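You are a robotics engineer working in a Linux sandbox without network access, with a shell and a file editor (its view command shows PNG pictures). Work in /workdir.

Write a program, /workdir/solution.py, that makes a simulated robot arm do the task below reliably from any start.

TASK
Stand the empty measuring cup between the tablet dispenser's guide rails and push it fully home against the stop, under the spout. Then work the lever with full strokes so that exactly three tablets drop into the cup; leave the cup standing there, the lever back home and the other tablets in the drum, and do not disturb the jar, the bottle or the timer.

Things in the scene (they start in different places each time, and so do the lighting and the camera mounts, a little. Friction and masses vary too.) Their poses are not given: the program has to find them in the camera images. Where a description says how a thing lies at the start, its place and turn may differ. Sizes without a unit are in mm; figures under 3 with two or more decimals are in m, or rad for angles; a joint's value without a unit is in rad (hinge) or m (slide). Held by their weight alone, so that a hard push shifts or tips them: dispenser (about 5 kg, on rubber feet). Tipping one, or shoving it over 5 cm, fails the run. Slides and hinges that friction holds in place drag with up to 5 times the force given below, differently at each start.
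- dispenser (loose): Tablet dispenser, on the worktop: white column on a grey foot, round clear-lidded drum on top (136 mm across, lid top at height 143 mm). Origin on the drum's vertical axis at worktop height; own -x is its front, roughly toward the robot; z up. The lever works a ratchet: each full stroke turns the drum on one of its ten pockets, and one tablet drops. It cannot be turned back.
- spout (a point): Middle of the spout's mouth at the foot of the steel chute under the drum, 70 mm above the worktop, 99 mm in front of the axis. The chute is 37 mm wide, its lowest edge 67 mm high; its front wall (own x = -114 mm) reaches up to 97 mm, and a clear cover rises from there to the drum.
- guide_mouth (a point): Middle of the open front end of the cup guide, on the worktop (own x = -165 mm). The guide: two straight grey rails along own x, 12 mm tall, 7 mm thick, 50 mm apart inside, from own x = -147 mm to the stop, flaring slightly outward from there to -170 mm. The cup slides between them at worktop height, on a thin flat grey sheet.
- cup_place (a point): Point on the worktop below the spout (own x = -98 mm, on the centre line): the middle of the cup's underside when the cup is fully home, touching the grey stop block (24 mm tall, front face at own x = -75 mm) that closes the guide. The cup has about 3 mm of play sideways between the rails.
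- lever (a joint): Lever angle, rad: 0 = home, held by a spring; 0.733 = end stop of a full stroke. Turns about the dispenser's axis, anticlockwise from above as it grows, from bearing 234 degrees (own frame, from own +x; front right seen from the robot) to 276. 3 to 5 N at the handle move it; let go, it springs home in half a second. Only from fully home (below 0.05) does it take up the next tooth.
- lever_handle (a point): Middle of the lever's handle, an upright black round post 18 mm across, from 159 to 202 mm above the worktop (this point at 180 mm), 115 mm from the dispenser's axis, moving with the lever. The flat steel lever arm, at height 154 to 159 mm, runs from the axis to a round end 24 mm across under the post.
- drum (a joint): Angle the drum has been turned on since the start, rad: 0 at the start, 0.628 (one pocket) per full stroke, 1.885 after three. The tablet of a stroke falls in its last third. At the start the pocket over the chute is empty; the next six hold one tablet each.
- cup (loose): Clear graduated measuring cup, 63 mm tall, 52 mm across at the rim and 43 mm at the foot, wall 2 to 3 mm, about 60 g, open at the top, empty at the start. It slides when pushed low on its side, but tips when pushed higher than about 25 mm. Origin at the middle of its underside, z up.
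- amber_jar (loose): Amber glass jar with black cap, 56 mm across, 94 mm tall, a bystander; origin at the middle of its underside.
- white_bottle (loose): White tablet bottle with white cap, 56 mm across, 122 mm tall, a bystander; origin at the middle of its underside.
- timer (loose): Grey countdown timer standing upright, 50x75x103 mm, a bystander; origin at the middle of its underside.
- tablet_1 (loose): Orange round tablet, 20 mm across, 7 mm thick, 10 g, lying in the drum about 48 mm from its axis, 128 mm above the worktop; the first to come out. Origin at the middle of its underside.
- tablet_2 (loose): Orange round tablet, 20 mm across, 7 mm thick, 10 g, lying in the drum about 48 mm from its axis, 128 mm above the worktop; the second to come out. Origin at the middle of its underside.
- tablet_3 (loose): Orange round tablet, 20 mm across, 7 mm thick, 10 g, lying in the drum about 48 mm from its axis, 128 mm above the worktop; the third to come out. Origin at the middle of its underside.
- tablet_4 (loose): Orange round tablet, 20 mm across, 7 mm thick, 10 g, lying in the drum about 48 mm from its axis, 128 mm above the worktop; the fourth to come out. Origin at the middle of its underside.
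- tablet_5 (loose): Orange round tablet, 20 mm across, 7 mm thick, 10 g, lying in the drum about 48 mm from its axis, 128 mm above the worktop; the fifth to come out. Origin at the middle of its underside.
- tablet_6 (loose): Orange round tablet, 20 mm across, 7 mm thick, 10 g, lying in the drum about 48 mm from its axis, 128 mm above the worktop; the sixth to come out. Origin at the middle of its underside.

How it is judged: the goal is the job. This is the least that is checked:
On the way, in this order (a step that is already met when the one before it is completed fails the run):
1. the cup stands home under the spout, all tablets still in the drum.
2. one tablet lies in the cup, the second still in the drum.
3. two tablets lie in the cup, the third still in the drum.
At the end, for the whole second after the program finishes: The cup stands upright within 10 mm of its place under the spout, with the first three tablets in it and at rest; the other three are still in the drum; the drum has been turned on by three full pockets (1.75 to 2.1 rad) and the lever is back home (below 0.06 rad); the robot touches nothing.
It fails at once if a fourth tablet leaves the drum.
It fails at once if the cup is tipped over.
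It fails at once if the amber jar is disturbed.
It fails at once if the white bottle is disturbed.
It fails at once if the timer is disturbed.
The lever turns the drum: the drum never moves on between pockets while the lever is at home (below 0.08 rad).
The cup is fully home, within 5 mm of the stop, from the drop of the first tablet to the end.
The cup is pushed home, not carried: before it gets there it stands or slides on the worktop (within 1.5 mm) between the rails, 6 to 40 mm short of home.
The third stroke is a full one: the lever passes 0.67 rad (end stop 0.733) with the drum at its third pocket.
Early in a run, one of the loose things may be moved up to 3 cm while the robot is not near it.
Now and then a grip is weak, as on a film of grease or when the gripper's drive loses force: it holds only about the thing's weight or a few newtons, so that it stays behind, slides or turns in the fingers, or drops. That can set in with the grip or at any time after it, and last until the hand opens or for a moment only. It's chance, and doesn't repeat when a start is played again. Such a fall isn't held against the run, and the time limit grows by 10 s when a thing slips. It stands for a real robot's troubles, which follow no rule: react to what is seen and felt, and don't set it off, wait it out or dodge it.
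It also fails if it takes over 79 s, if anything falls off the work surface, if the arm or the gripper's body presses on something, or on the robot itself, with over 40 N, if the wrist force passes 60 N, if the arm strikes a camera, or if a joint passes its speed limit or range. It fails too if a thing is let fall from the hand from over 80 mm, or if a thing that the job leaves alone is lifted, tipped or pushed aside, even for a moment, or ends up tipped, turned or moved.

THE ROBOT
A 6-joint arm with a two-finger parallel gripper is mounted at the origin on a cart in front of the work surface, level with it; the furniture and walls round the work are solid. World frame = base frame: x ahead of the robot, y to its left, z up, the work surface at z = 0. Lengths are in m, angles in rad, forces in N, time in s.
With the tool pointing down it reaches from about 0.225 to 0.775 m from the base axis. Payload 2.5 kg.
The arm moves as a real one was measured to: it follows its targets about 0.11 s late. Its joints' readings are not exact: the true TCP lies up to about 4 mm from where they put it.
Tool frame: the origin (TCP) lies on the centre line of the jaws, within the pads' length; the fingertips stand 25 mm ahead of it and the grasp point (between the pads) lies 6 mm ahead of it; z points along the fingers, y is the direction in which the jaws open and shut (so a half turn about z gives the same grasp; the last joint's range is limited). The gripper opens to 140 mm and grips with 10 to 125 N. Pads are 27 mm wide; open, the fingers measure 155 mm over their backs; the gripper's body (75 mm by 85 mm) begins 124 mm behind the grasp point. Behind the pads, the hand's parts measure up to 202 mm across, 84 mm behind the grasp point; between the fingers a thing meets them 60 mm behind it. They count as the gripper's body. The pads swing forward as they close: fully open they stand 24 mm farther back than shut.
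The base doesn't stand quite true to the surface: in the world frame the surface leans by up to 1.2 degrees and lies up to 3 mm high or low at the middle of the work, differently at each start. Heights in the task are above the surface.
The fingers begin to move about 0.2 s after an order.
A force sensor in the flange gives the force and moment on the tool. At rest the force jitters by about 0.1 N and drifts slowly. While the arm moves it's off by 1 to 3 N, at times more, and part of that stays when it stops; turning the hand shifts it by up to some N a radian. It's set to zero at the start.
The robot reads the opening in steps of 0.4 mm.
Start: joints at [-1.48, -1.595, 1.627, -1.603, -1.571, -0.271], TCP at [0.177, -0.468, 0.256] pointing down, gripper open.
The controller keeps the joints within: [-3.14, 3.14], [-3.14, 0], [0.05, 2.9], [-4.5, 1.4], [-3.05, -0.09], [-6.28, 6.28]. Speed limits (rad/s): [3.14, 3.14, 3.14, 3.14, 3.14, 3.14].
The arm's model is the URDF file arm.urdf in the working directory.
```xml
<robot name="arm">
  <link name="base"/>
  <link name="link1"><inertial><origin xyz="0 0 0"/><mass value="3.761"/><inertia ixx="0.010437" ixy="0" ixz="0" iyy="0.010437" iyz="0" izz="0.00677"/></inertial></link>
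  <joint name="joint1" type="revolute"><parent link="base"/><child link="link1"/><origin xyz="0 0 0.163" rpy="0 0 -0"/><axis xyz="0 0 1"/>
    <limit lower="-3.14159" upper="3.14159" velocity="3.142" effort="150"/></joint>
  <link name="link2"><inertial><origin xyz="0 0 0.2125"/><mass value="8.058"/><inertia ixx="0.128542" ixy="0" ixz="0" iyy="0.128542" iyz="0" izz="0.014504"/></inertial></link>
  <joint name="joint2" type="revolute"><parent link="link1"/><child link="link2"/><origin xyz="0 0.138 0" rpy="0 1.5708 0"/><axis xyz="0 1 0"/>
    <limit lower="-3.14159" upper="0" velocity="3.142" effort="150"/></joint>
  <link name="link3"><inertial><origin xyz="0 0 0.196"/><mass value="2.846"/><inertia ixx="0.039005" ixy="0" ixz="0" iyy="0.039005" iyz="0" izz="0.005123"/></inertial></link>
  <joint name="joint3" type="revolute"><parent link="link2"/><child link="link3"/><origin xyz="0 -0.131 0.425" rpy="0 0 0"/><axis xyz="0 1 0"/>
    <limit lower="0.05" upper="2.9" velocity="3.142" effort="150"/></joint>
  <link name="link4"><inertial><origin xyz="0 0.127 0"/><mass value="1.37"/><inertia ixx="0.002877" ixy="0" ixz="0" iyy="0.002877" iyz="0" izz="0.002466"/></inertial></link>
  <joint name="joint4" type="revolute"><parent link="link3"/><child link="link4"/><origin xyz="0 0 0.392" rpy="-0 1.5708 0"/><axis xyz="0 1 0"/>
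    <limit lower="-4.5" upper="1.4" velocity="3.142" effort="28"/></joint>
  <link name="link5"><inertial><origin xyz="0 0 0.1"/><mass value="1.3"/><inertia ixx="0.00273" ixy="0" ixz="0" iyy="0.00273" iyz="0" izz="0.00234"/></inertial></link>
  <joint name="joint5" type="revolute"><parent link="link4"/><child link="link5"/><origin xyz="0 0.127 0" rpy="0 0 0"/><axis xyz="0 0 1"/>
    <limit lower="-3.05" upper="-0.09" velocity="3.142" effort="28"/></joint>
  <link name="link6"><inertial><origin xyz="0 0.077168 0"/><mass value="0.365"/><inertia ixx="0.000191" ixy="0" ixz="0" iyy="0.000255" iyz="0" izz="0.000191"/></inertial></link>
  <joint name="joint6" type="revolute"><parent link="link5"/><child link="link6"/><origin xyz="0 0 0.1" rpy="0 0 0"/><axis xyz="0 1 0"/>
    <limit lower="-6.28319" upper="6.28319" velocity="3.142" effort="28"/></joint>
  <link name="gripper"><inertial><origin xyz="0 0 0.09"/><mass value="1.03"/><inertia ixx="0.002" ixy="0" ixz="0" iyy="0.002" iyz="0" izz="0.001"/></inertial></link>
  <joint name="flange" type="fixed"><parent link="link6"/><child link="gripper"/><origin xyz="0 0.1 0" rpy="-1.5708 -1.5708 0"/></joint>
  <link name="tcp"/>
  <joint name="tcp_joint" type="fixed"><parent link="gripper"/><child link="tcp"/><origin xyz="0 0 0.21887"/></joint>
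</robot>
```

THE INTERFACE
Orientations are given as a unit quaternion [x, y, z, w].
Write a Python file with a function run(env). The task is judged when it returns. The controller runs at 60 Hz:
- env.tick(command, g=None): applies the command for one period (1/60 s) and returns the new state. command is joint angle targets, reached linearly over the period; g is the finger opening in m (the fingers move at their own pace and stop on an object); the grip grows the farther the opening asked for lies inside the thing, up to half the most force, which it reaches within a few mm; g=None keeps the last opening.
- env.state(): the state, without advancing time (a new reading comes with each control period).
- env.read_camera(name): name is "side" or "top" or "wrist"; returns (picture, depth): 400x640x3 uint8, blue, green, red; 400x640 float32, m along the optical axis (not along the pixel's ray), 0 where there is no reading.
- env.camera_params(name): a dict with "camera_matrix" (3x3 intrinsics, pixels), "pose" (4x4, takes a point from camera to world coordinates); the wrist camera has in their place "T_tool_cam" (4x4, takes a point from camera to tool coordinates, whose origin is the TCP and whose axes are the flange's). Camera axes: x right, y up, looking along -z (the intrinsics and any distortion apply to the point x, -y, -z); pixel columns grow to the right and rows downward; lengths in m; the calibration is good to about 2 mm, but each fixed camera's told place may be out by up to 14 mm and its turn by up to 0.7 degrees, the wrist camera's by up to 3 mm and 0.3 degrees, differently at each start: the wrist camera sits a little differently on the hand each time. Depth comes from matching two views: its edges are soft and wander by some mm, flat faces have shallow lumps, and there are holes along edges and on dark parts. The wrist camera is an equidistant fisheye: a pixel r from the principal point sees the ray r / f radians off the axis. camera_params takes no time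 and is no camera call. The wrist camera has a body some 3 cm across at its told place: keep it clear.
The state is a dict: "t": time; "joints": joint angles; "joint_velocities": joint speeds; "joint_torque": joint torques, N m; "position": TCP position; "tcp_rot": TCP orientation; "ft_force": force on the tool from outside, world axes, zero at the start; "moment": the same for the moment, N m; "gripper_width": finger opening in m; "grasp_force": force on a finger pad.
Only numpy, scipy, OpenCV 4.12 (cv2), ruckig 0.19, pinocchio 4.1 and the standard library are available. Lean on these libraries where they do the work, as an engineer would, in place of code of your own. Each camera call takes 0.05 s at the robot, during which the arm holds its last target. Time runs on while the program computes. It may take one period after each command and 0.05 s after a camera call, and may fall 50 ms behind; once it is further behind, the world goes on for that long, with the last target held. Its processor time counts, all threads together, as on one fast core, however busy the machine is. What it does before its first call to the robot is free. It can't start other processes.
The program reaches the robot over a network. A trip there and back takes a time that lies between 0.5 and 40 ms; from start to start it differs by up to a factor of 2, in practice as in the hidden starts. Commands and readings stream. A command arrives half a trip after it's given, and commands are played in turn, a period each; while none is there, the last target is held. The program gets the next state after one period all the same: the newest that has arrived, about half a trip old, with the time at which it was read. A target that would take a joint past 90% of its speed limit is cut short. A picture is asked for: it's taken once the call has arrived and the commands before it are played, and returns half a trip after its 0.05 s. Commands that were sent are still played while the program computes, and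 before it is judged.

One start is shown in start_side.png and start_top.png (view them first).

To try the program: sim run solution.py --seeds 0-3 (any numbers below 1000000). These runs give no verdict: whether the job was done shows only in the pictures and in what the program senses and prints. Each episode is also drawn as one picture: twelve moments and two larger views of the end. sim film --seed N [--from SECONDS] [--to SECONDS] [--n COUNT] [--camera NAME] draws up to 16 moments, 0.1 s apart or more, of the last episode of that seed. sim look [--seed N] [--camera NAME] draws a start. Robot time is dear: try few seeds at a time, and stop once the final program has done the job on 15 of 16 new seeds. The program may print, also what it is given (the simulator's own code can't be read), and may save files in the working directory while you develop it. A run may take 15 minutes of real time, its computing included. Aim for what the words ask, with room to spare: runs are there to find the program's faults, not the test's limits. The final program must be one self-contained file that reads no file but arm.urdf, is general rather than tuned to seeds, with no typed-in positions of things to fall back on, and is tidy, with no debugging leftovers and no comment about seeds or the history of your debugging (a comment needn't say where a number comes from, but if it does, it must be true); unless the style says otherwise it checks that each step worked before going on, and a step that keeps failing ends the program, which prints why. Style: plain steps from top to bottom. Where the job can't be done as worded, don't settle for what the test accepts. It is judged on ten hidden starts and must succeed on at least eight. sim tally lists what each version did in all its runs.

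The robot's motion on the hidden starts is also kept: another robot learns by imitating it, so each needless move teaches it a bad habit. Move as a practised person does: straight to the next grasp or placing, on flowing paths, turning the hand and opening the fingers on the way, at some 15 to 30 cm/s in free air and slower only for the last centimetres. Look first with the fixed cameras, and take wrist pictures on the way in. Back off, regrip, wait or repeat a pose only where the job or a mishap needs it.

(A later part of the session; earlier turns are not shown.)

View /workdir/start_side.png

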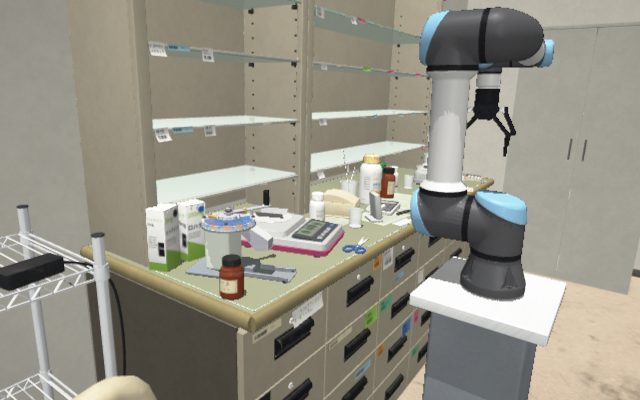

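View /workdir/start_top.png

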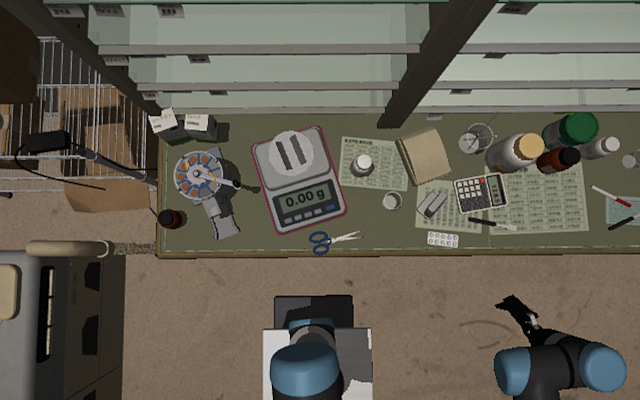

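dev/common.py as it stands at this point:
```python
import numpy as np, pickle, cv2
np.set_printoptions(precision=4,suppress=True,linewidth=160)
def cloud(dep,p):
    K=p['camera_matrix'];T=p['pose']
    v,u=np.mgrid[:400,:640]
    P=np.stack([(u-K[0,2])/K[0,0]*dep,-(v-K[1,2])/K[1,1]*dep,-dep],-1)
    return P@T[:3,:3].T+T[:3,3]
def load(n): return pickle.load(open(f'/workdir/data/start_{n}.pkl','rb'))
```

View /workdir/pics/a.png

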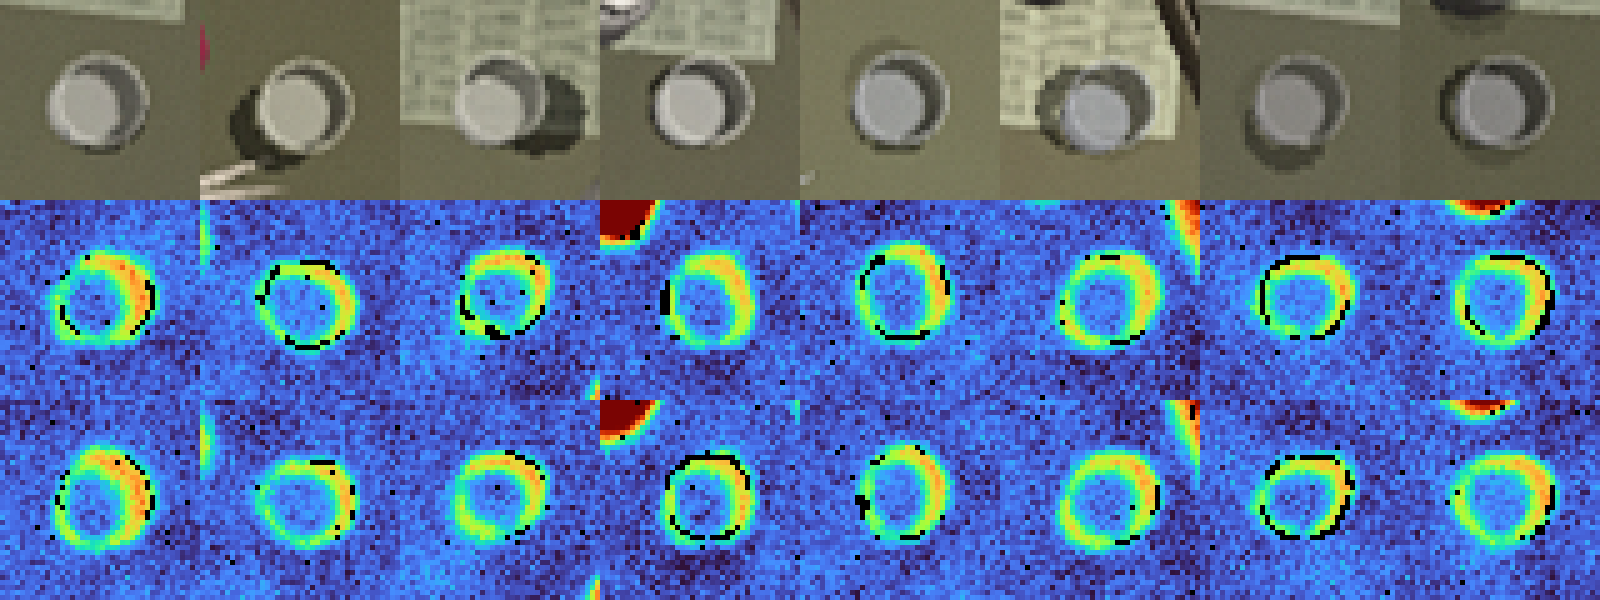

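```bash
cd /workdir/dev; cat > base.py <<'E'
import cv2
import numpy as np
import pinocchio as pin
import ruckig
from scipy.optimize import least_squares
from scipy.spatial.transform import Rotation
DT=1/60
def hand_rotation(heading, tilt):
    return Rotation.from_euler("ZYX", [heading, -tilt, np.pi]).as_matrix()
class Arm:
    def __init__(s, env):
        s.model=pin.buildModelFromUrdf("arm.urdf"); s.data=s.model.createData(); s.tcp=s.model.getFrameId("tcp")
        s.env=env; s.state=env.state(); s.q=np.array(s.state["joints"]); s.moves=[]; s.clock=0; s.opening=None
        T=s.fk(s.q); s.base=np.r_[T.translation,np.arctan2(T.rotation[1,0],T.rotation[0,0]),0]; s.goal=s.base.copy()
    def fk(s,q):
        pin.framesForwardKinematics(s.model,s.data,q); return s.data.oMf[s.tcp].copy()
    def ik(s,p):
        W=pin.SE3(hand_rotation(*p[3:]),p[:3]); q=s.q
        for _ in range(3):
            e=pin.log6(s.fk(q).actInv(W)).vector
            q=q+np.linalg.solve(pin.computeFrameJacobian(s.model,s.data,q,s.tcp),e)
        return q
    def go(s,target,speed=.25,acc=.8):
        d=np.array(target)-s.goal; L=max(np.linalg.norm(d[:3]),.2*np.abs(d[3:]).max(),1e-5)
        i=ruckig.InputParameter(1); i.current_position=[0];i.target_position=[1];i.max_velocity=[speed/L];i.max_acceleration=[acc/L];i.max_jerk=[6/L]
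        tr=ruckig.Trajectory(1); ruckig.Ruckig(1).calculate(i,tr)
        s.moves.append((s.clock,tr,d)); s.goal=s.goal+d
    def left(s): return max([t+tr.duration-s.clock for t,tr,d in s.moves]+[0])
    def tick(s):
        s.clock+=DT
        p=s.base+sum(d*tr.at_time(min(s.clock-t,tr.duration))[0][0] for t,tr,d in s.moves)
        s.p=p; s.q=s.ik(p); s.state=s.env.tick(s.q,s.opening)
    def play(s,early=0):
        while s.left()>early: s.tick()
    def wait(s,T):
        for _ in range(int(T/DT)): s.tick()
def cloud(dep,p):
    K=p['camera_matrix'];T=p['pose']
    v,u=np.mgrid[:400,:640]
    P=np.stack([(u-K[0,2])/K[0,0]*dep,-(v-K[1,2])/K[1,1]*dep,-dep],-1)
    return P@T[:3,:3].T+T[:3,3]
E
cat > rec.py <<'E'

# ---- dev recorder ----
import pickle as _pk, glob as _gl, traceback as _tb
class _Rec:
    def __init__(s,env): s.e=env; s.log=[]; s.pics=[]
    def state(s): return s.e.state()
    def tick(s,q,g=None):
        st=s.e.tick(q,g); s.log.append((np.array(q),g,st)); return st
    def camera_params(s,n): return s.e.camera_params(n)
    def read_camera(s,n):
        a=s.e.state(); r=s.e.read_camera(n); s.pics.append(dict(name=n,im=r[0],dep=r[1],par=s.e.camera_params(n),before=a,after=s.e.state(),i=len(s.log))); return r
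_run=run
def run(env):
    r=_Rec(env)
    try: _run(r)
    except Exception: print(_tb.format_exc())
    finally:
        n=len(_gl.glob('/workdir/data/run_*.pkl')); print('record',n,'t',env.state()['t'])
        _pk.dump(dict(log=r.log,pics=r.pics),open(f'/workdir/data/run_{n}.pkl','wb'))
E
cat > ex1.py <<'E'
def run(env):
    a=Arm(env); env.read_camera('top')
    t=np.radians(30)
    def at(p,az,back): return np.r_[np.array(p)-back*hand_rotation(az,t)[:,2],az,t]
    def snap(): a.play(); a.wait(.3); env.read_camera('wrist')
    cup=[.505,-.222,.05]; az=-.2
    a.opening=.09
    a.go(at(cup,az,.16)); snap()
    a.go(at(cup,az,.08)); a.play(.45); env.read_camera('wrist'); snap()
    a.go(at(cup,az,.14)); a.play(.3); a.opening=.052
    yaw=np.radians(19); o=np.array([.582,.324,0]); ex=np.array([np.cos(yaw),np.sin(yaw),0])
    a.go(np.r_[o-.2*ex+[0,0,.14],yaw,t]); snap()
    a.go(np.r_[o-.16*ex+[0,0,.085],yaw,t]); snap()
    a.opening=.01; a.wait(.6); snap(); env.read_camera('side')
    a.go(np.r_[o-.16*ex+[0,0,.045],yaw,t]); snap()
    f0=a.state['ft_force'][2]
    a.go(np.r_[o-.16*ex+[0,0,.015],yaw,t],.01)
    while a.left()>0 and a.state['ft_force'][2]-f0<6: a.tick()
    print(a.p,a.state['position'],a.state['ft_force'])
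    a.base=a.p.copy();a.goal=a.p.copy();a.moves=[]; a.wait(.4); print(a.state['position'],a.state['ft_force'])
    a.go(np.r_[o-.19*ex+[0,0,.1],yaw,t]); a.play(.3)
    ey=np.array([-ex[1],ex[0],0])
    a.go(np.r_[o-.13*ex-.075*ey+[0,0,.2],yaw-.26,t]); snap(); env.read_camera('side'); env.read_camera('top')
E
cat base.py ex1.py rec.py > try.py; cd ..; sim run dev/try.py --seeds 0
```

```text
seed 0: ran (14.78 s, 0.06 s of it while the program computed)
  peaks (forces smoothed over 0.04 s; joint_speed as a share of its limit): {'wrist_N': 22.81, 'joint_speed': 0.27}
  printed:
    [0.43071703 0.2719091  0.03207491 0.33161256 0.52359878] [0.43082335 0.2719651  0.03334945] [-9.08606177 -5.59255191  3.39554085]
    [0.43108609 0.27209687 0.03295092] [-18.6943272   -9.10537522  15.89555048]
    record 0 t 13.425
seed 0 drawn, picture: /workdir/pics/film_9_0.png
1 run
```

View /workdir/pics/film_9_0.png

```bash
cd /workdir/dev; cat >> common.py <<'E'
from scipy.spatial.transform import Rotation
def run(n): return pickle.load(open(f'/workdir/data/run_{n}.pkl','rb'))
def campose(p,which='after'):
    s=p[which];T=np.eye(4);T[:3,:3]=Rotation.from_quat(s['tcp_rot']).as_matrix();T[:3,3]=s['position'];return T@p['par']['T_tool_cam']
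def wcloud(p,T=None):
    K=p['par']['camera_matrix'];v,u=np.mgrid[:400,:640]
    a=(u-K[0,2])/K[0,0];b=(v-K[1,2])/K[1,1];r=np.hypot(a,b)+1e-9;k=np.tan(r)/r
    P=np.stack([a*k,-b*k,-np.ones_like(a)],-1)*p['dep'][...,None]
    T=campose(p) if T is None else T
    return P@T[:3,:3].T+T[:3,3]
def turbo(z,lo,hi,ok):
    h=cv2.applyColorMap(np.clip((z-lo)/(hi-lo)*255,0,255).astype('u1'),cv2.COLORMAP_TURBO); h[~ok]=0; return h
E
cat > v4.py <<'E'
from common import *
import sys
r=run(sys.argv[1]); rows=[]
for p in r['pics']:
    print(p['name'],p['i'],p['before']['t'],p['after']['t'],p['before']['position'],p['after']['position'])
    if p['name']=='wrist':
        P=wcloud(p); rows.append(np.hstack([p['im'],turbo(P[...,2],-.01,.2,p['dep']>0),turbo(P[...,2],-.01,.03,p['dep']>0)]))
cv2.imwrite('../pics/a.png',np.vstack(rows[:4]))
if len(rows)>4: cv2.imwrite('../pics/b.png',np.vstack(rows[4:8]))
E
python3 v4.py 0
```

View /workdir/pics/a.png

View /workdir/pics/b.png

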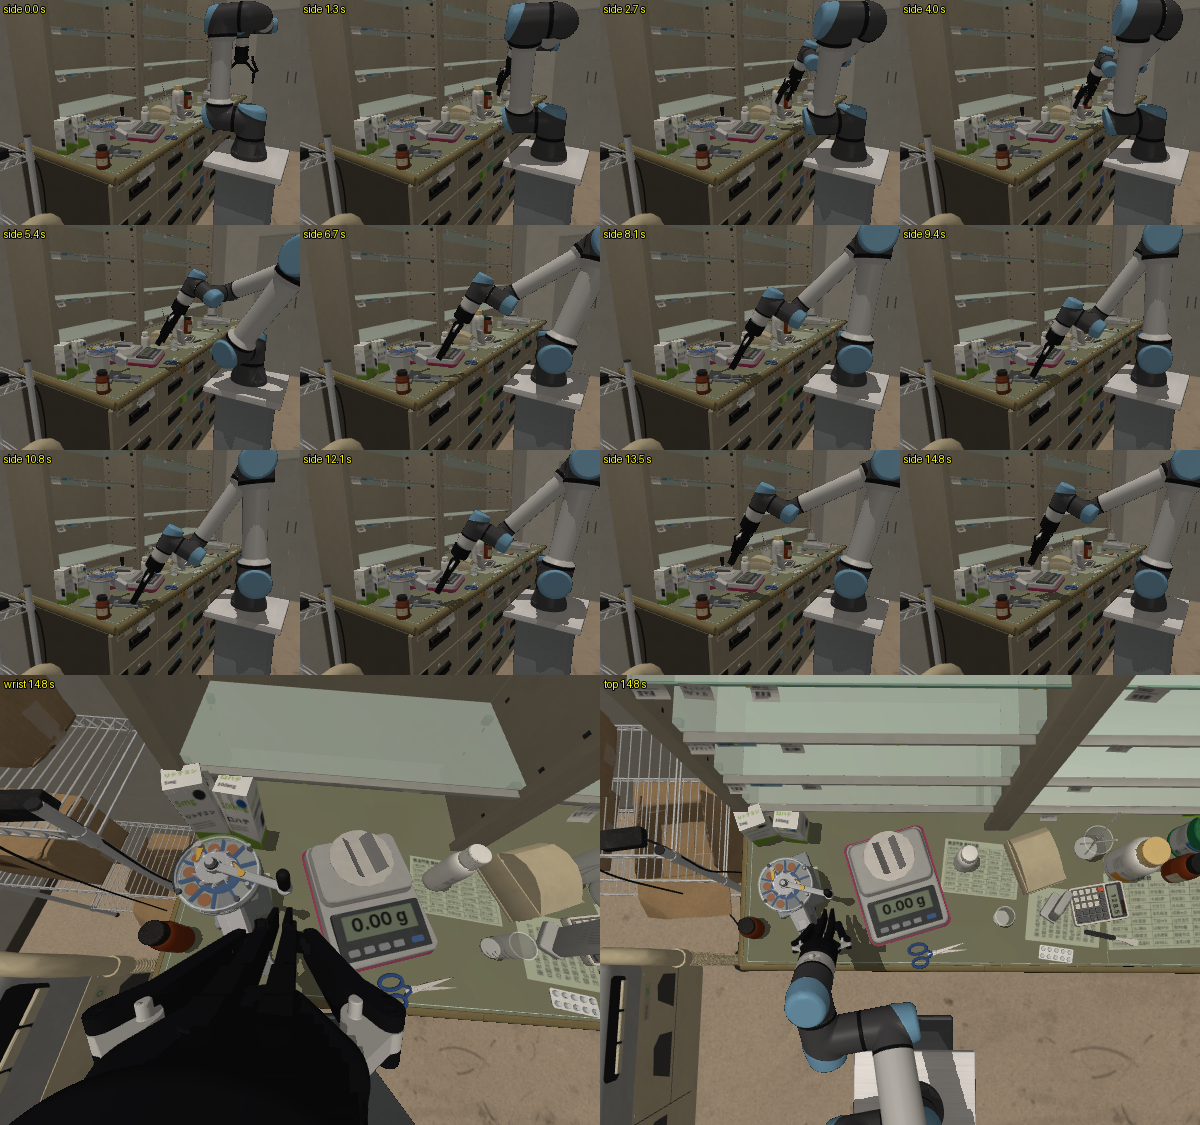

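```text
top 0 0.0 0.0583 [ 0.177  -0.4676  0.2562] [ 0.177  -0.4676  0.2562]
wrist 134 2.2917 2.35 [ 0.4266 -0.2061  0.1886] [ 0.4266 -0.2061  0.1886]
wrist 154 2.6833 2.7417 [ 0.4324 -0.2075  0.1789] [ 0.4363 -0.2083  0.1718]
wrist 199 3.4917 3.55 [ 0.4658 -0.214   0.1193] [ 0.4658 -0.214   0.1193]
wrist 381 6.5833 6.6417 [0.3929 0.2589 0.14  ] [0.3929 0.2589 0.14  ]
wrist 443 7.675 7.7333 [0.4307 0.2719 0.085 ] [0.4307 0.2719 0.085 ]
wrist 497 8.6333 8.7 [0.4307 0.2719 0.085 ] [0.4307 0.2719 0.085 ]
side 497 8.7 8.7583 [0.4307 0.2719 0.085 ] [0.4307 0.2719 0.085 ]
wrist 551 9.6583 9.725 [0.4307 0.2719 0.045 ] [0.4307 0.2719 0.045 ]
wrist 762 13.2417 13.3083 [0.4835 0.2108 0.2   ] [0.4835 0.2108 0.2   ]
side 762 13.3083 13.3667 [0.4835 0.2108 0.2   ] [0.4835 0.2108 0.2   ]
top 762 13.3667 13.425 [0.4835 0.2108 0.2   ] [0.4835 0.2108 0.2   ]
```

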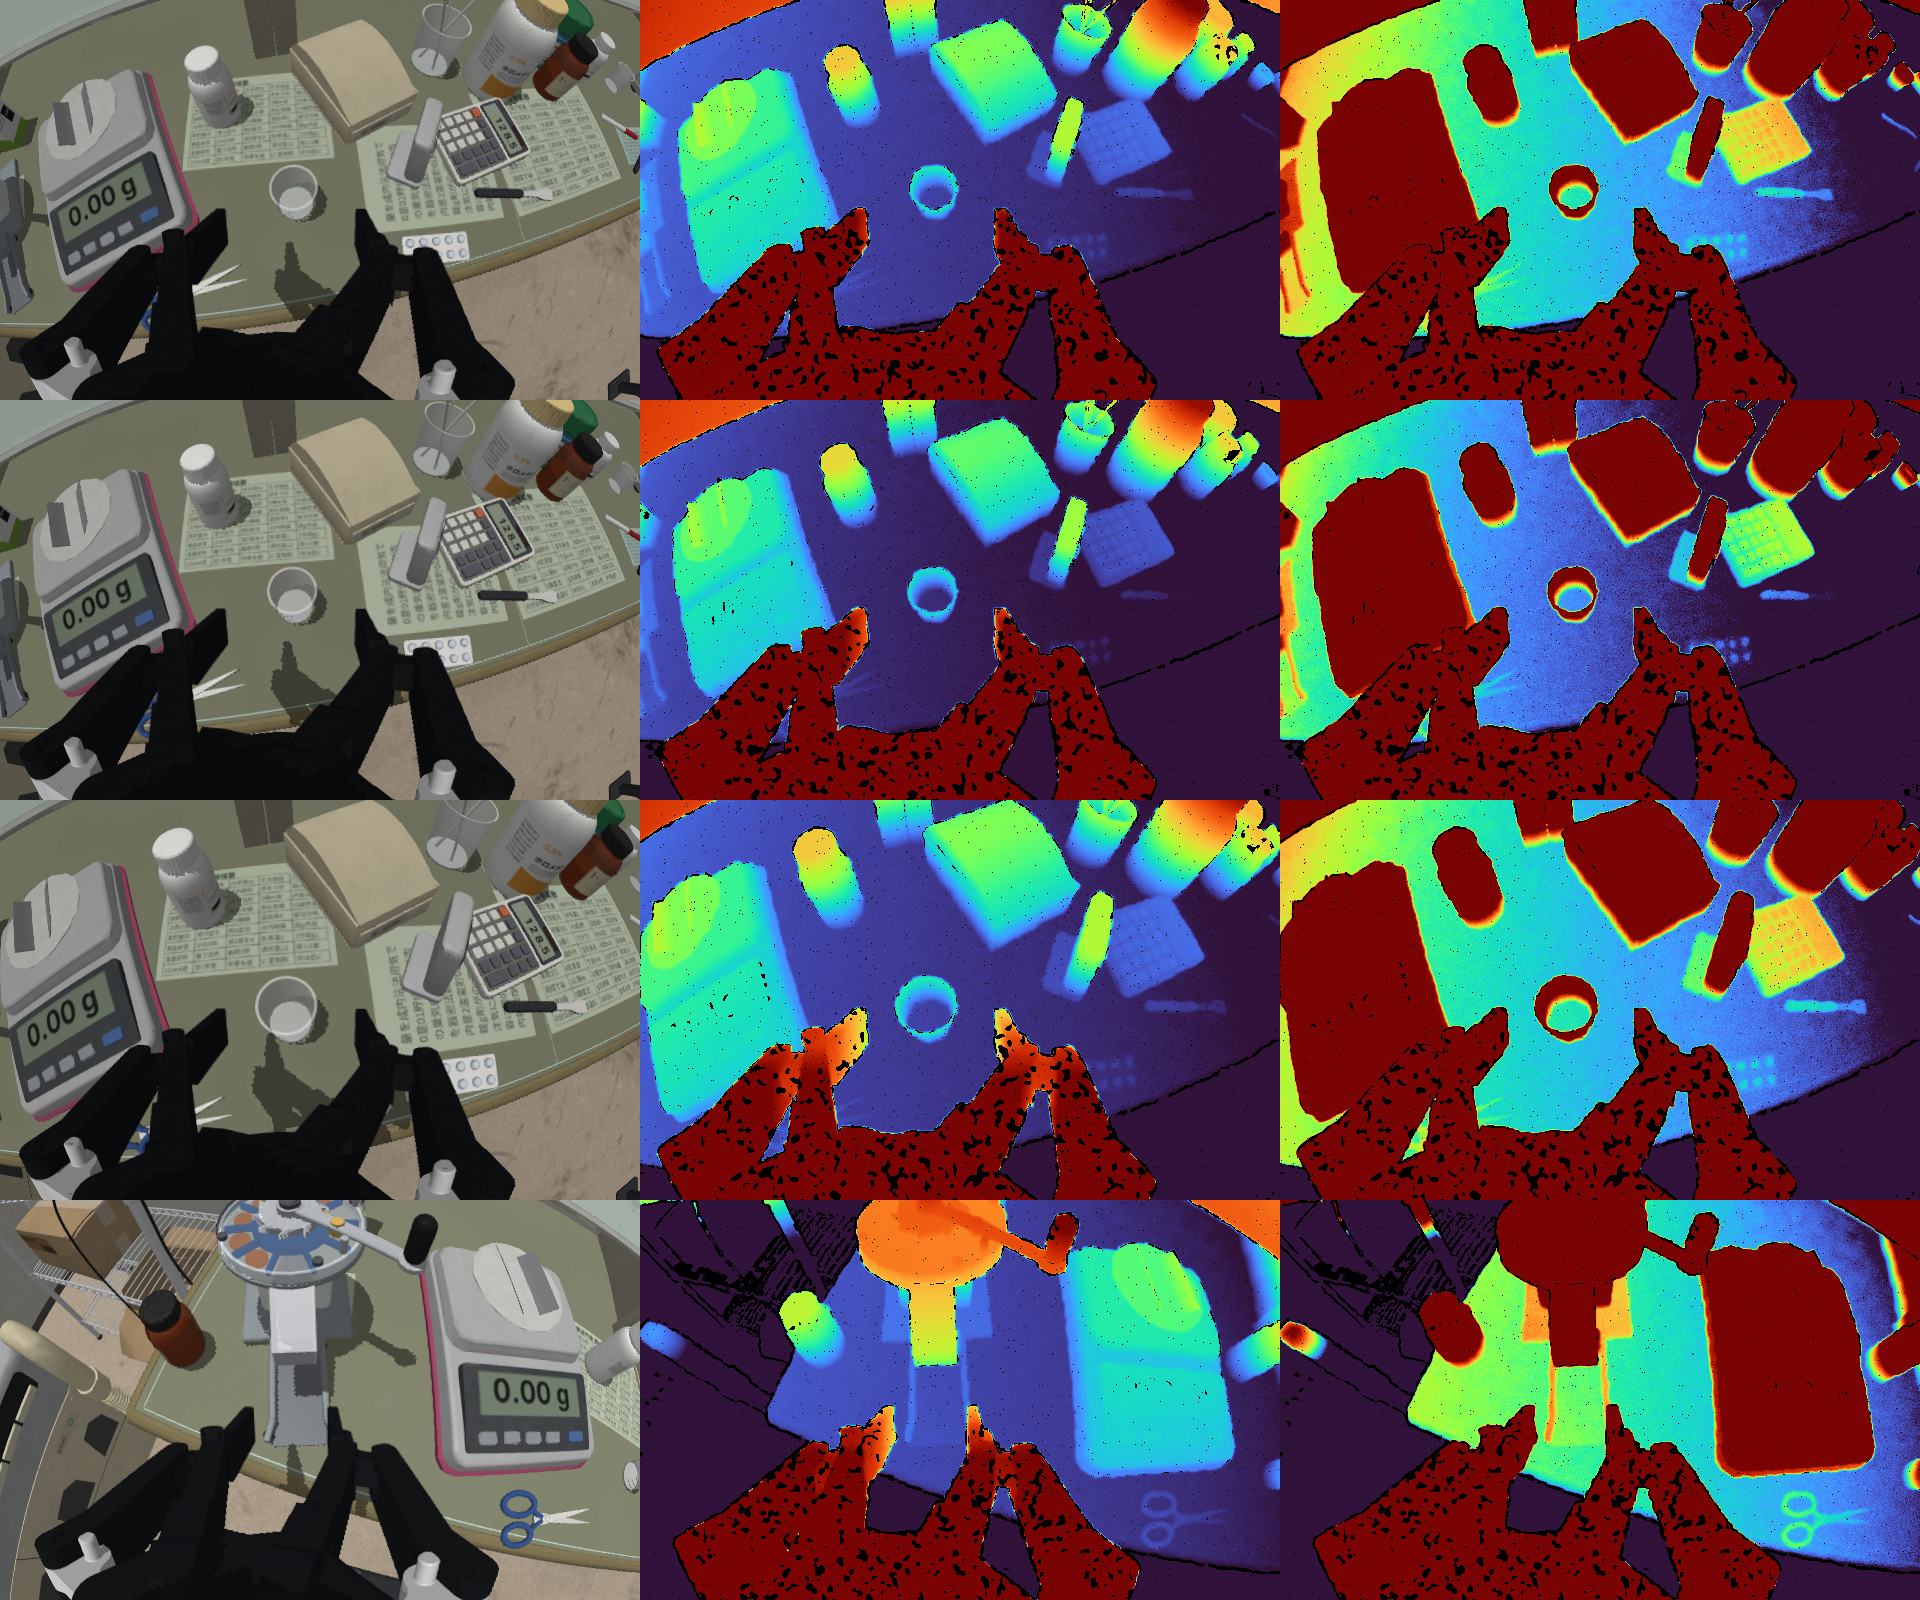

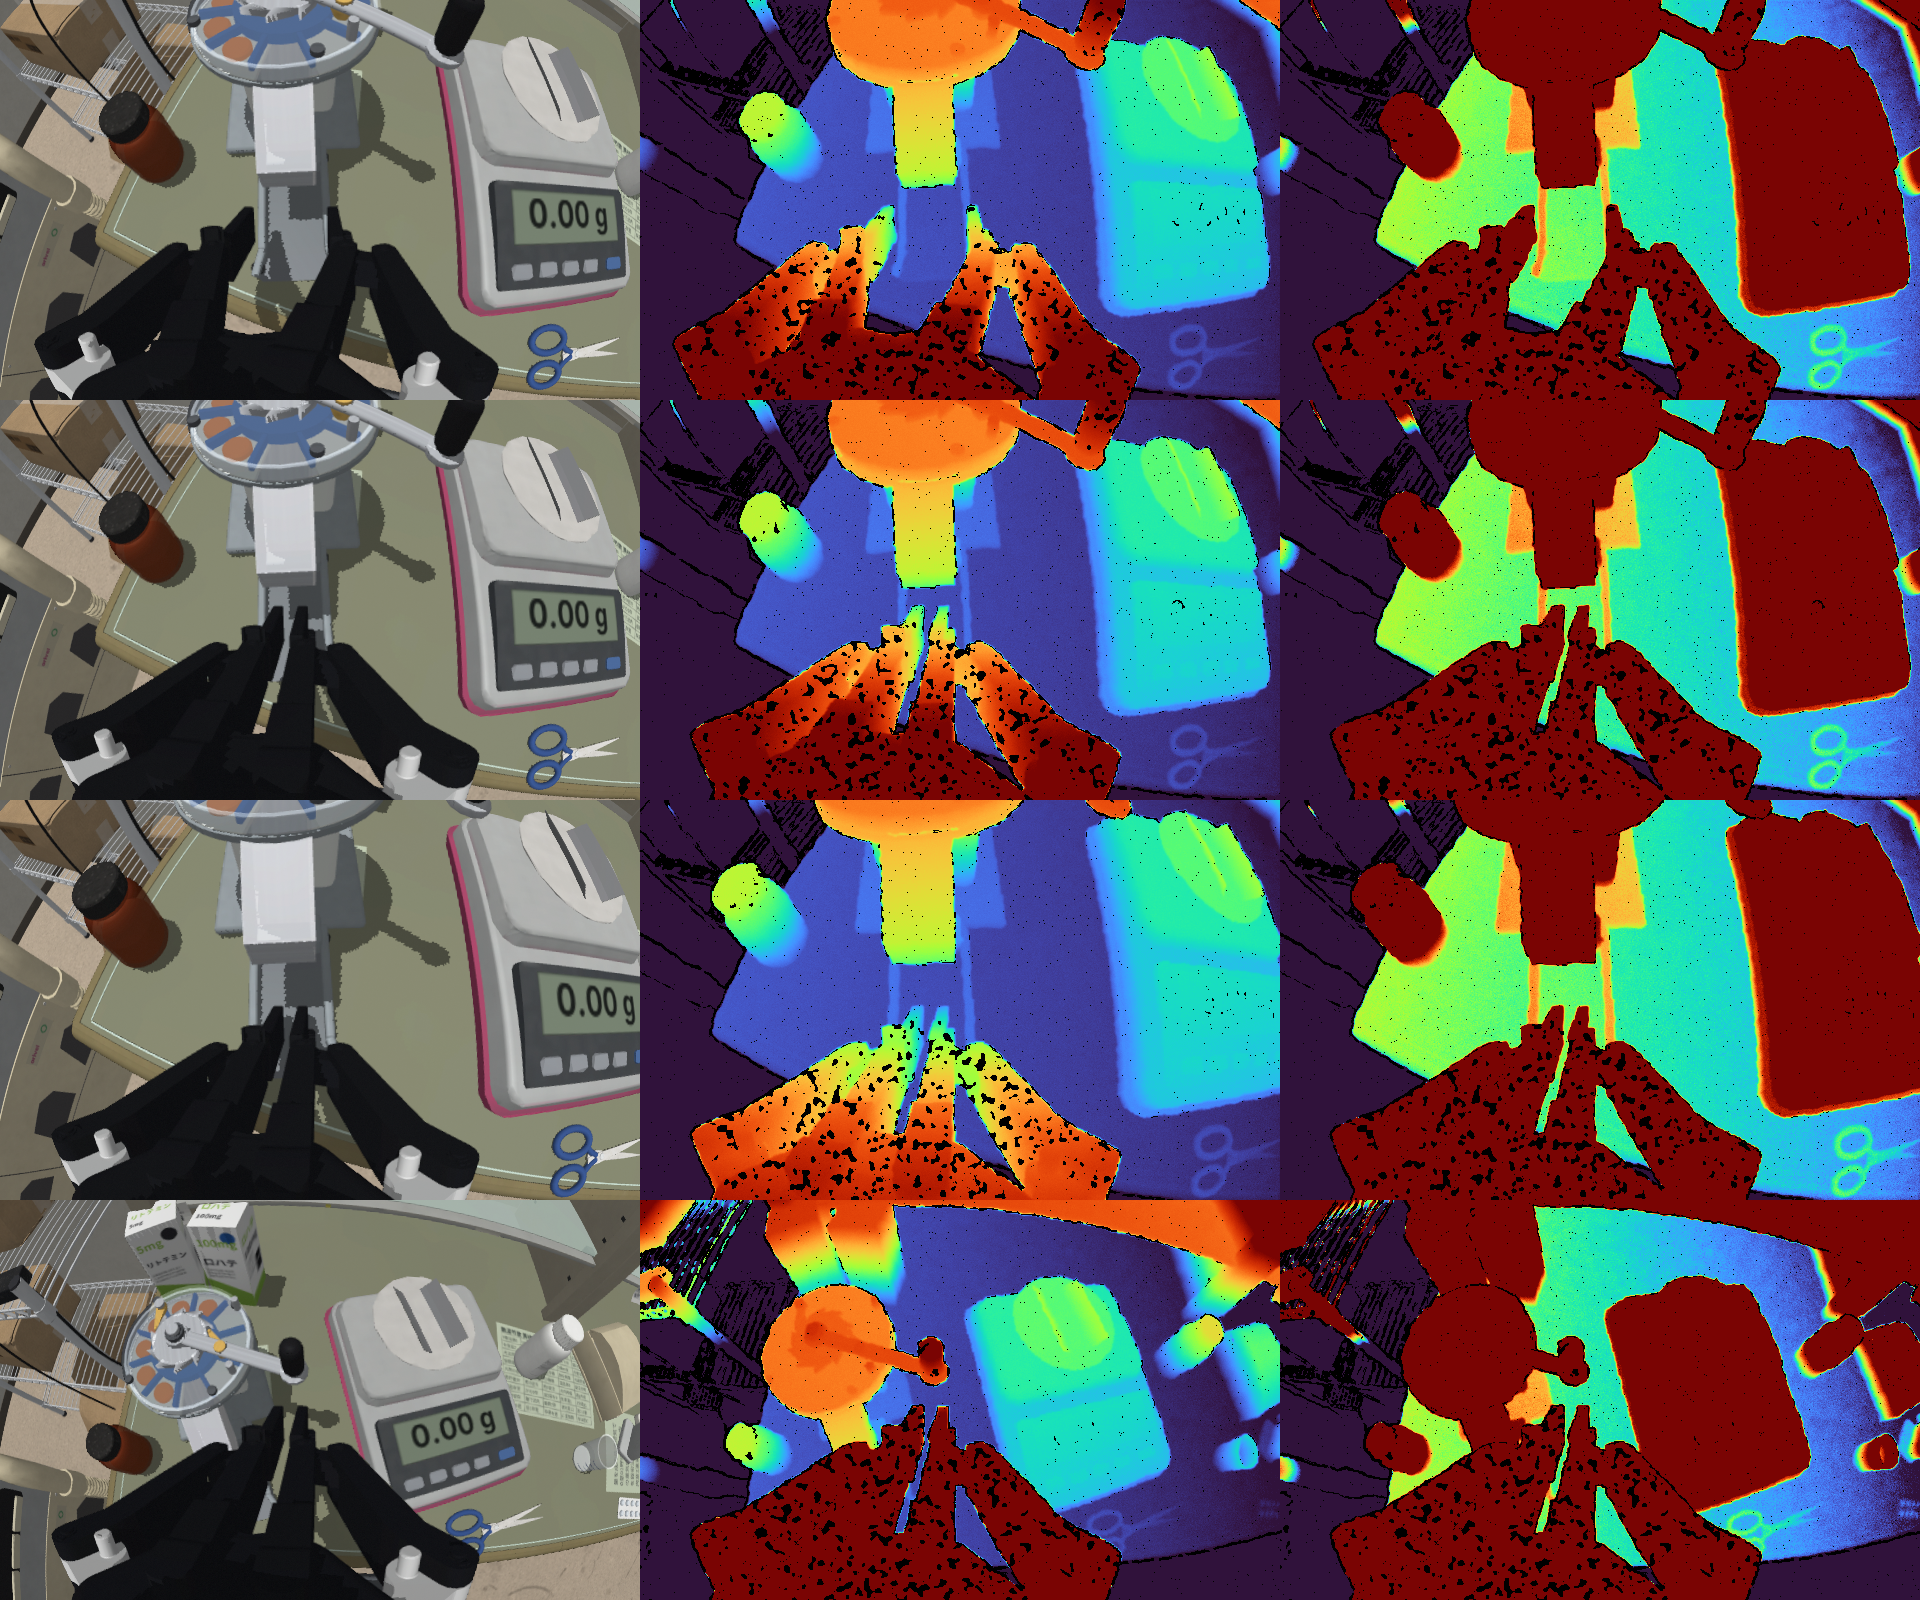

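```bash
cd /workdir/dev; cat >> common.py <<'E'
def plot(series,path,W=1700,h=230):
    out=[]
    for name,t,Y in series:
        Y=np.array(Y,float).reshape(len(t),-1); t=np.array(t); im=np.full((h,W,3),255,'u1'); lo,hi=Y.min(),Y.max()+1e-9
        X=lambda a:60+(a-t[0])/(t[-1]-t[0])*(W-70); YY=lambda a:h-15-(a-lo)/(hi-lo)*(h-30)
        for v in np.linspace(lo,hi,5): cv2.line(im,(60,int(YY(v))),(W,int(YY(v))),(220,)*3); cv2.putText(im,f'{v:.3g}',(0,int(YY(v))+4),0,.4,(0,0,0))
        st=1 if t[-1]-t[0]>6 else .25
        for v in np.arange(np.ceil(t[0]),t[-1],st): cv2.line(im,(int(X(v)),0),(int(X(v)),h),(220,)*3); cv2.putText(im,f'{v:g}',(int(X(v)),h-2),0,.4,(0,0,0))
        for y,c in zip(Y.T,[(0,0,255),(0,160,0),(255,0,0),(0,0,0),(200,0,200)]): cv2.polylines(im,[np.c_[X(t),YY(y)].astype('i4')],False,c,1,cv2.LINE_AA)
        cv2.putText(im,name,(70,14),0,.5,(0,0,0)); out.append(im)
    cv2.imwrite(path,np.vstack(out))
def fitplane(p):
    A=np.c_[p[:,:2],np.ones(len(p))]; c=np.array([0,0,np.median(p[:,2])])
    for tol in(.015,.008,.004,.003,.002):
        k=abs(p[:,2]-A@c)<tol; c=np.linalg.lstsq(A[k],p[k,2],rcond=None)[0]
    return c,np.std((p[:,2]-A@c)[k])
def ortho(P,ok,o,yaw,rng,res,lo,hi,im=None):
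    c,s=np.cos(yaw),np.sin(yaw);p=P[ok]-o; x=p[:,0]*c+p[:,1]*s;y=-p[:,0]*s+p[:,1]*c;z=p[:,2]
    (x0,x1),(y0,y1)=rng;H=int((x1-x0)/res);W=int((y1-y0)/res)
    col=im[ok] if im is not None else turbo(z[:,None],lo,hi,np.ones((len(z),1),bool))[:,0]
    i=((x1-x)/res).astype(int);j=((y1-y)/res).astype(int);k=(i>=0)&(i<H-1)&(j>=0)&(j<W-1)&(z<hi)
    out=np.zeros((H,W,3),'u1');od=np.argsort(z[k]);i=i[k][od];j=j[k][od];col=col[k][od]
    for a in(0,1):
        for b in(0,1): out[i+a,j+b]=col
    for v in np.arange(np.ceil(x0*20)/20,x1,.05): cv2.line(out,(0,int((x1-v)/res)),(W,int((x1-v)/res)),(255,)*3); cv2.putText(out,f'{v*1000:.0f}',(0,int((x1-v)/res)),0,.4,(255,)*3)
    for v in np.arange(np.ceil(y0*40)/40,y1,.025): cv2.line(out,(int((y1-v)/res),0),(int((y1-v)/res),H),(255,)*3); cv2.putText(out,f'{v*1000:.0f}',(int((y1-v)/res),10),0,.4,(255,)*3)
    return out
E
cat > v5.py <<'E'
from common import *
r=run(0); L=r['log']; t=[s['t'] for _,_,s in L]
plot([('F',t,[s['ft_force'] for _,_,s in L]),('M',t,[s['moment'] for _,_,s in L]),('p',t,[s['position'] for _,_,s in L]),('w',t,[s['gripper_width'] for _,_,s in L])],'../pics/b.png')
for q,g,s in L[605:670:2]: print(round(s['t'],3),s['position']*1000,s['ft_force'])
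o=[]
for p in r['pics']:
    P=wcloud(p) if p['name']=='wrist' else cloud(p['dep'],p['par'])
    k=(p['dep']>0)&(abs(P[...,2])<.03)&(P[...,0]>.39)&(P[...,0]<.75)&(abs(P[...,1])<.5)
    if p['name']=='wrist': k&=np.linalg.norm(P[...,:2]-p['after']['position'][:2],axis=-1)<.2
    c,sd=fitplane(P[k]); print(p['name'],np.degrees(c[:2]),c@[.505,-.22,1],c@[.43,.27,1],sd)
    if p['name']=='wrist' and p['i'] in (381,443,762):
        P[...,2]-=P[...,:2]@c[:2]+c[2]
        o.append(np.vstack([ortho(P,p['dep']>0,[.582,.324,0],np.radians(19),((-.19,.08),(-.12,.08)),.0004,-.005,.21),ortho(P,p['dep']>0,[.582,.324,0],np.radians(19),((-.19,-.02),(-.12,.08)),.0004,-.003,.02)]))
cv2.imwrite('../pics/a.png',np.hstack(o))
E
python3 v5.py
```

View /workdir/pics/a.png

View /workdir/pics/b.png

```text
10.642 [430.7223 271.9097  37.3719] [-6.2511 -4.7761 -2.4602]
10.675 [430.7212 271.9054  37.0229] [-6.1454 -4.2802 -1.9979]
10.708 [430.7143 271.9117  36.704 ] [-6.1741 -4.4131 -2.2566]
10.742 [430.7206 271.9175  36.3699] [-6.0836 -4.5131 -2.1008]
10.775 [430.7198 271.9111  36.0393] [-6.4513 -4.2159 -2.1054]
10.808 [430.7225 271.9119  35.7028] [-6.4583 -4.434  -1.9771]
10.842 [430.7097 271.9082  35.3611] [-6.2162 -4.228  -2.2685]
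10.875 [430.7242 271.9124  35.036 ] [-6.3754 -4.1725 -2.1033]
10.908 [430.7142 271.9217  34.7002] [-5.7149 -4.1924 -2.2991]
10.942 [430.712  271.911   34.3641] [-6.136  -4.3522 -2.522 ]
10.975 [430.712  271.9089  34.0254] [-6.1022 -4.5979 -2.4621]
11.008 [430.7295 271.9118  33.7014] [-6.2944 -4.2327 -1.7844]
11.042 [430.7854 271.9462  33.4649] [-8.0066 -4.7794  1.3842]
11.075 [430.8781 271.983   33.2779] [-11.473   -5.7221   5.3558]
11.108 [430.9626 272.0357  33.135 ] [-14.8007  -7.1652  10.1315]
11.142 [431.0062 272.0486  33.0003] [-17.663   -8.4108  13.8929]
11.175 [431.0499 272.0596  32.9582] [-18.448   -8.6212  14.6446]
11.208 [431.0837 272.1038  32.9666] [-18.6212  -8.6276  15.3047]
11.242 [431.081  272.1052  32.9514] [-18.7572  -8.8624  15.3466]
11.275 [431.0973 272.1041  32.9546] [-19.4044  -8.9517  15.66  ]
11.308 [431.0778 272.1125  32.9416] [-19.2033  -8.9411  15.5147]
11.342 [431.0915 272.1085  32.9503] [-19.0121  -8.7416  15.5299]
11.375 [431.076  272.1163  32.9418] [-19.1762  -9.3775  15.4291]
11.408 [431.0904 272.1122  32.9504] [-18.933   -9.2971  15.7808]
11.442 [431.1031 272.1079  32.9646] [-19.0824  -9.1168  15.6018]
11.475 [431.0918 272.1126  32.9537] [-18.995   -9.0192  15.4599]
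11.508 [431.097  272.1     32.9473] [-19.0076  -8.9962  15.5368]
11.542 [431.0747 272.1098  32.951 ] [-18.7482  -8.9249  15.1446]
11.575 [431.0569 272.0964  33.0111] [-16.8637  -8.2522  13.1761]
11.608 [430.9254 272.036   33.149 ] [-11.8315  -6.4046   6.8611]
11.642 [430.6816 271.9102  33.51  ] [-5.9628 -4.4719  0.0266]
11.675 [430.1008 271.6614  34.1667] [-6.1675 -5.064  -3.4245]
11.708 [429.2369 271.3477  35.4406] [-5.7802 -4.3129 -3.3926]
top [-0.2545  0.6128] 0.004360128813585341 0.009934003842693955 0.0011263409490648614
wrist [0.2549 1.3531] 0.0007127212416607139 0.011951275358946523 0.0008035467111621581
wrist [0.2169 1.394 ] -0.005699210333708578 0.005938264205258697 0.0007889311214577658
wrist [0.2187 1.3681] 0.000583924758089974 0.011997875105987228 0.0007527175093265849
wrist [-0.4923  1.4273] -0.007305428284013218 0.005545391213205542 0.0008388098339686486
wrist [-0.5471  1.3958] -0.0069041090123964565 0.005749208625800743 0.0008295692737530117
wrist [-0.4193  1.4199] -0.007249344370018616 0.005442531164252232 0.000723575017766936
side [-0.3545  0.7867] -0.021599409071453808 -0.014407195789162658 0.0010561586978168481
wrist [-0.4201  1.4265] -0.007267952914805694 0.005481614157210917 0.0007226397411991834
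wrist [-0.2604  1.4634] -0.006361393120710552 0.006494576346241481 0.0008098278352519305
side [-0.302   0.8565] -0.022249306681638305 -0.014529023195600644 0.0010906265972376317
top [-0.3545  0.6351] 0.00420498398271342 0.010100461893151103 0.001124463680531525
```

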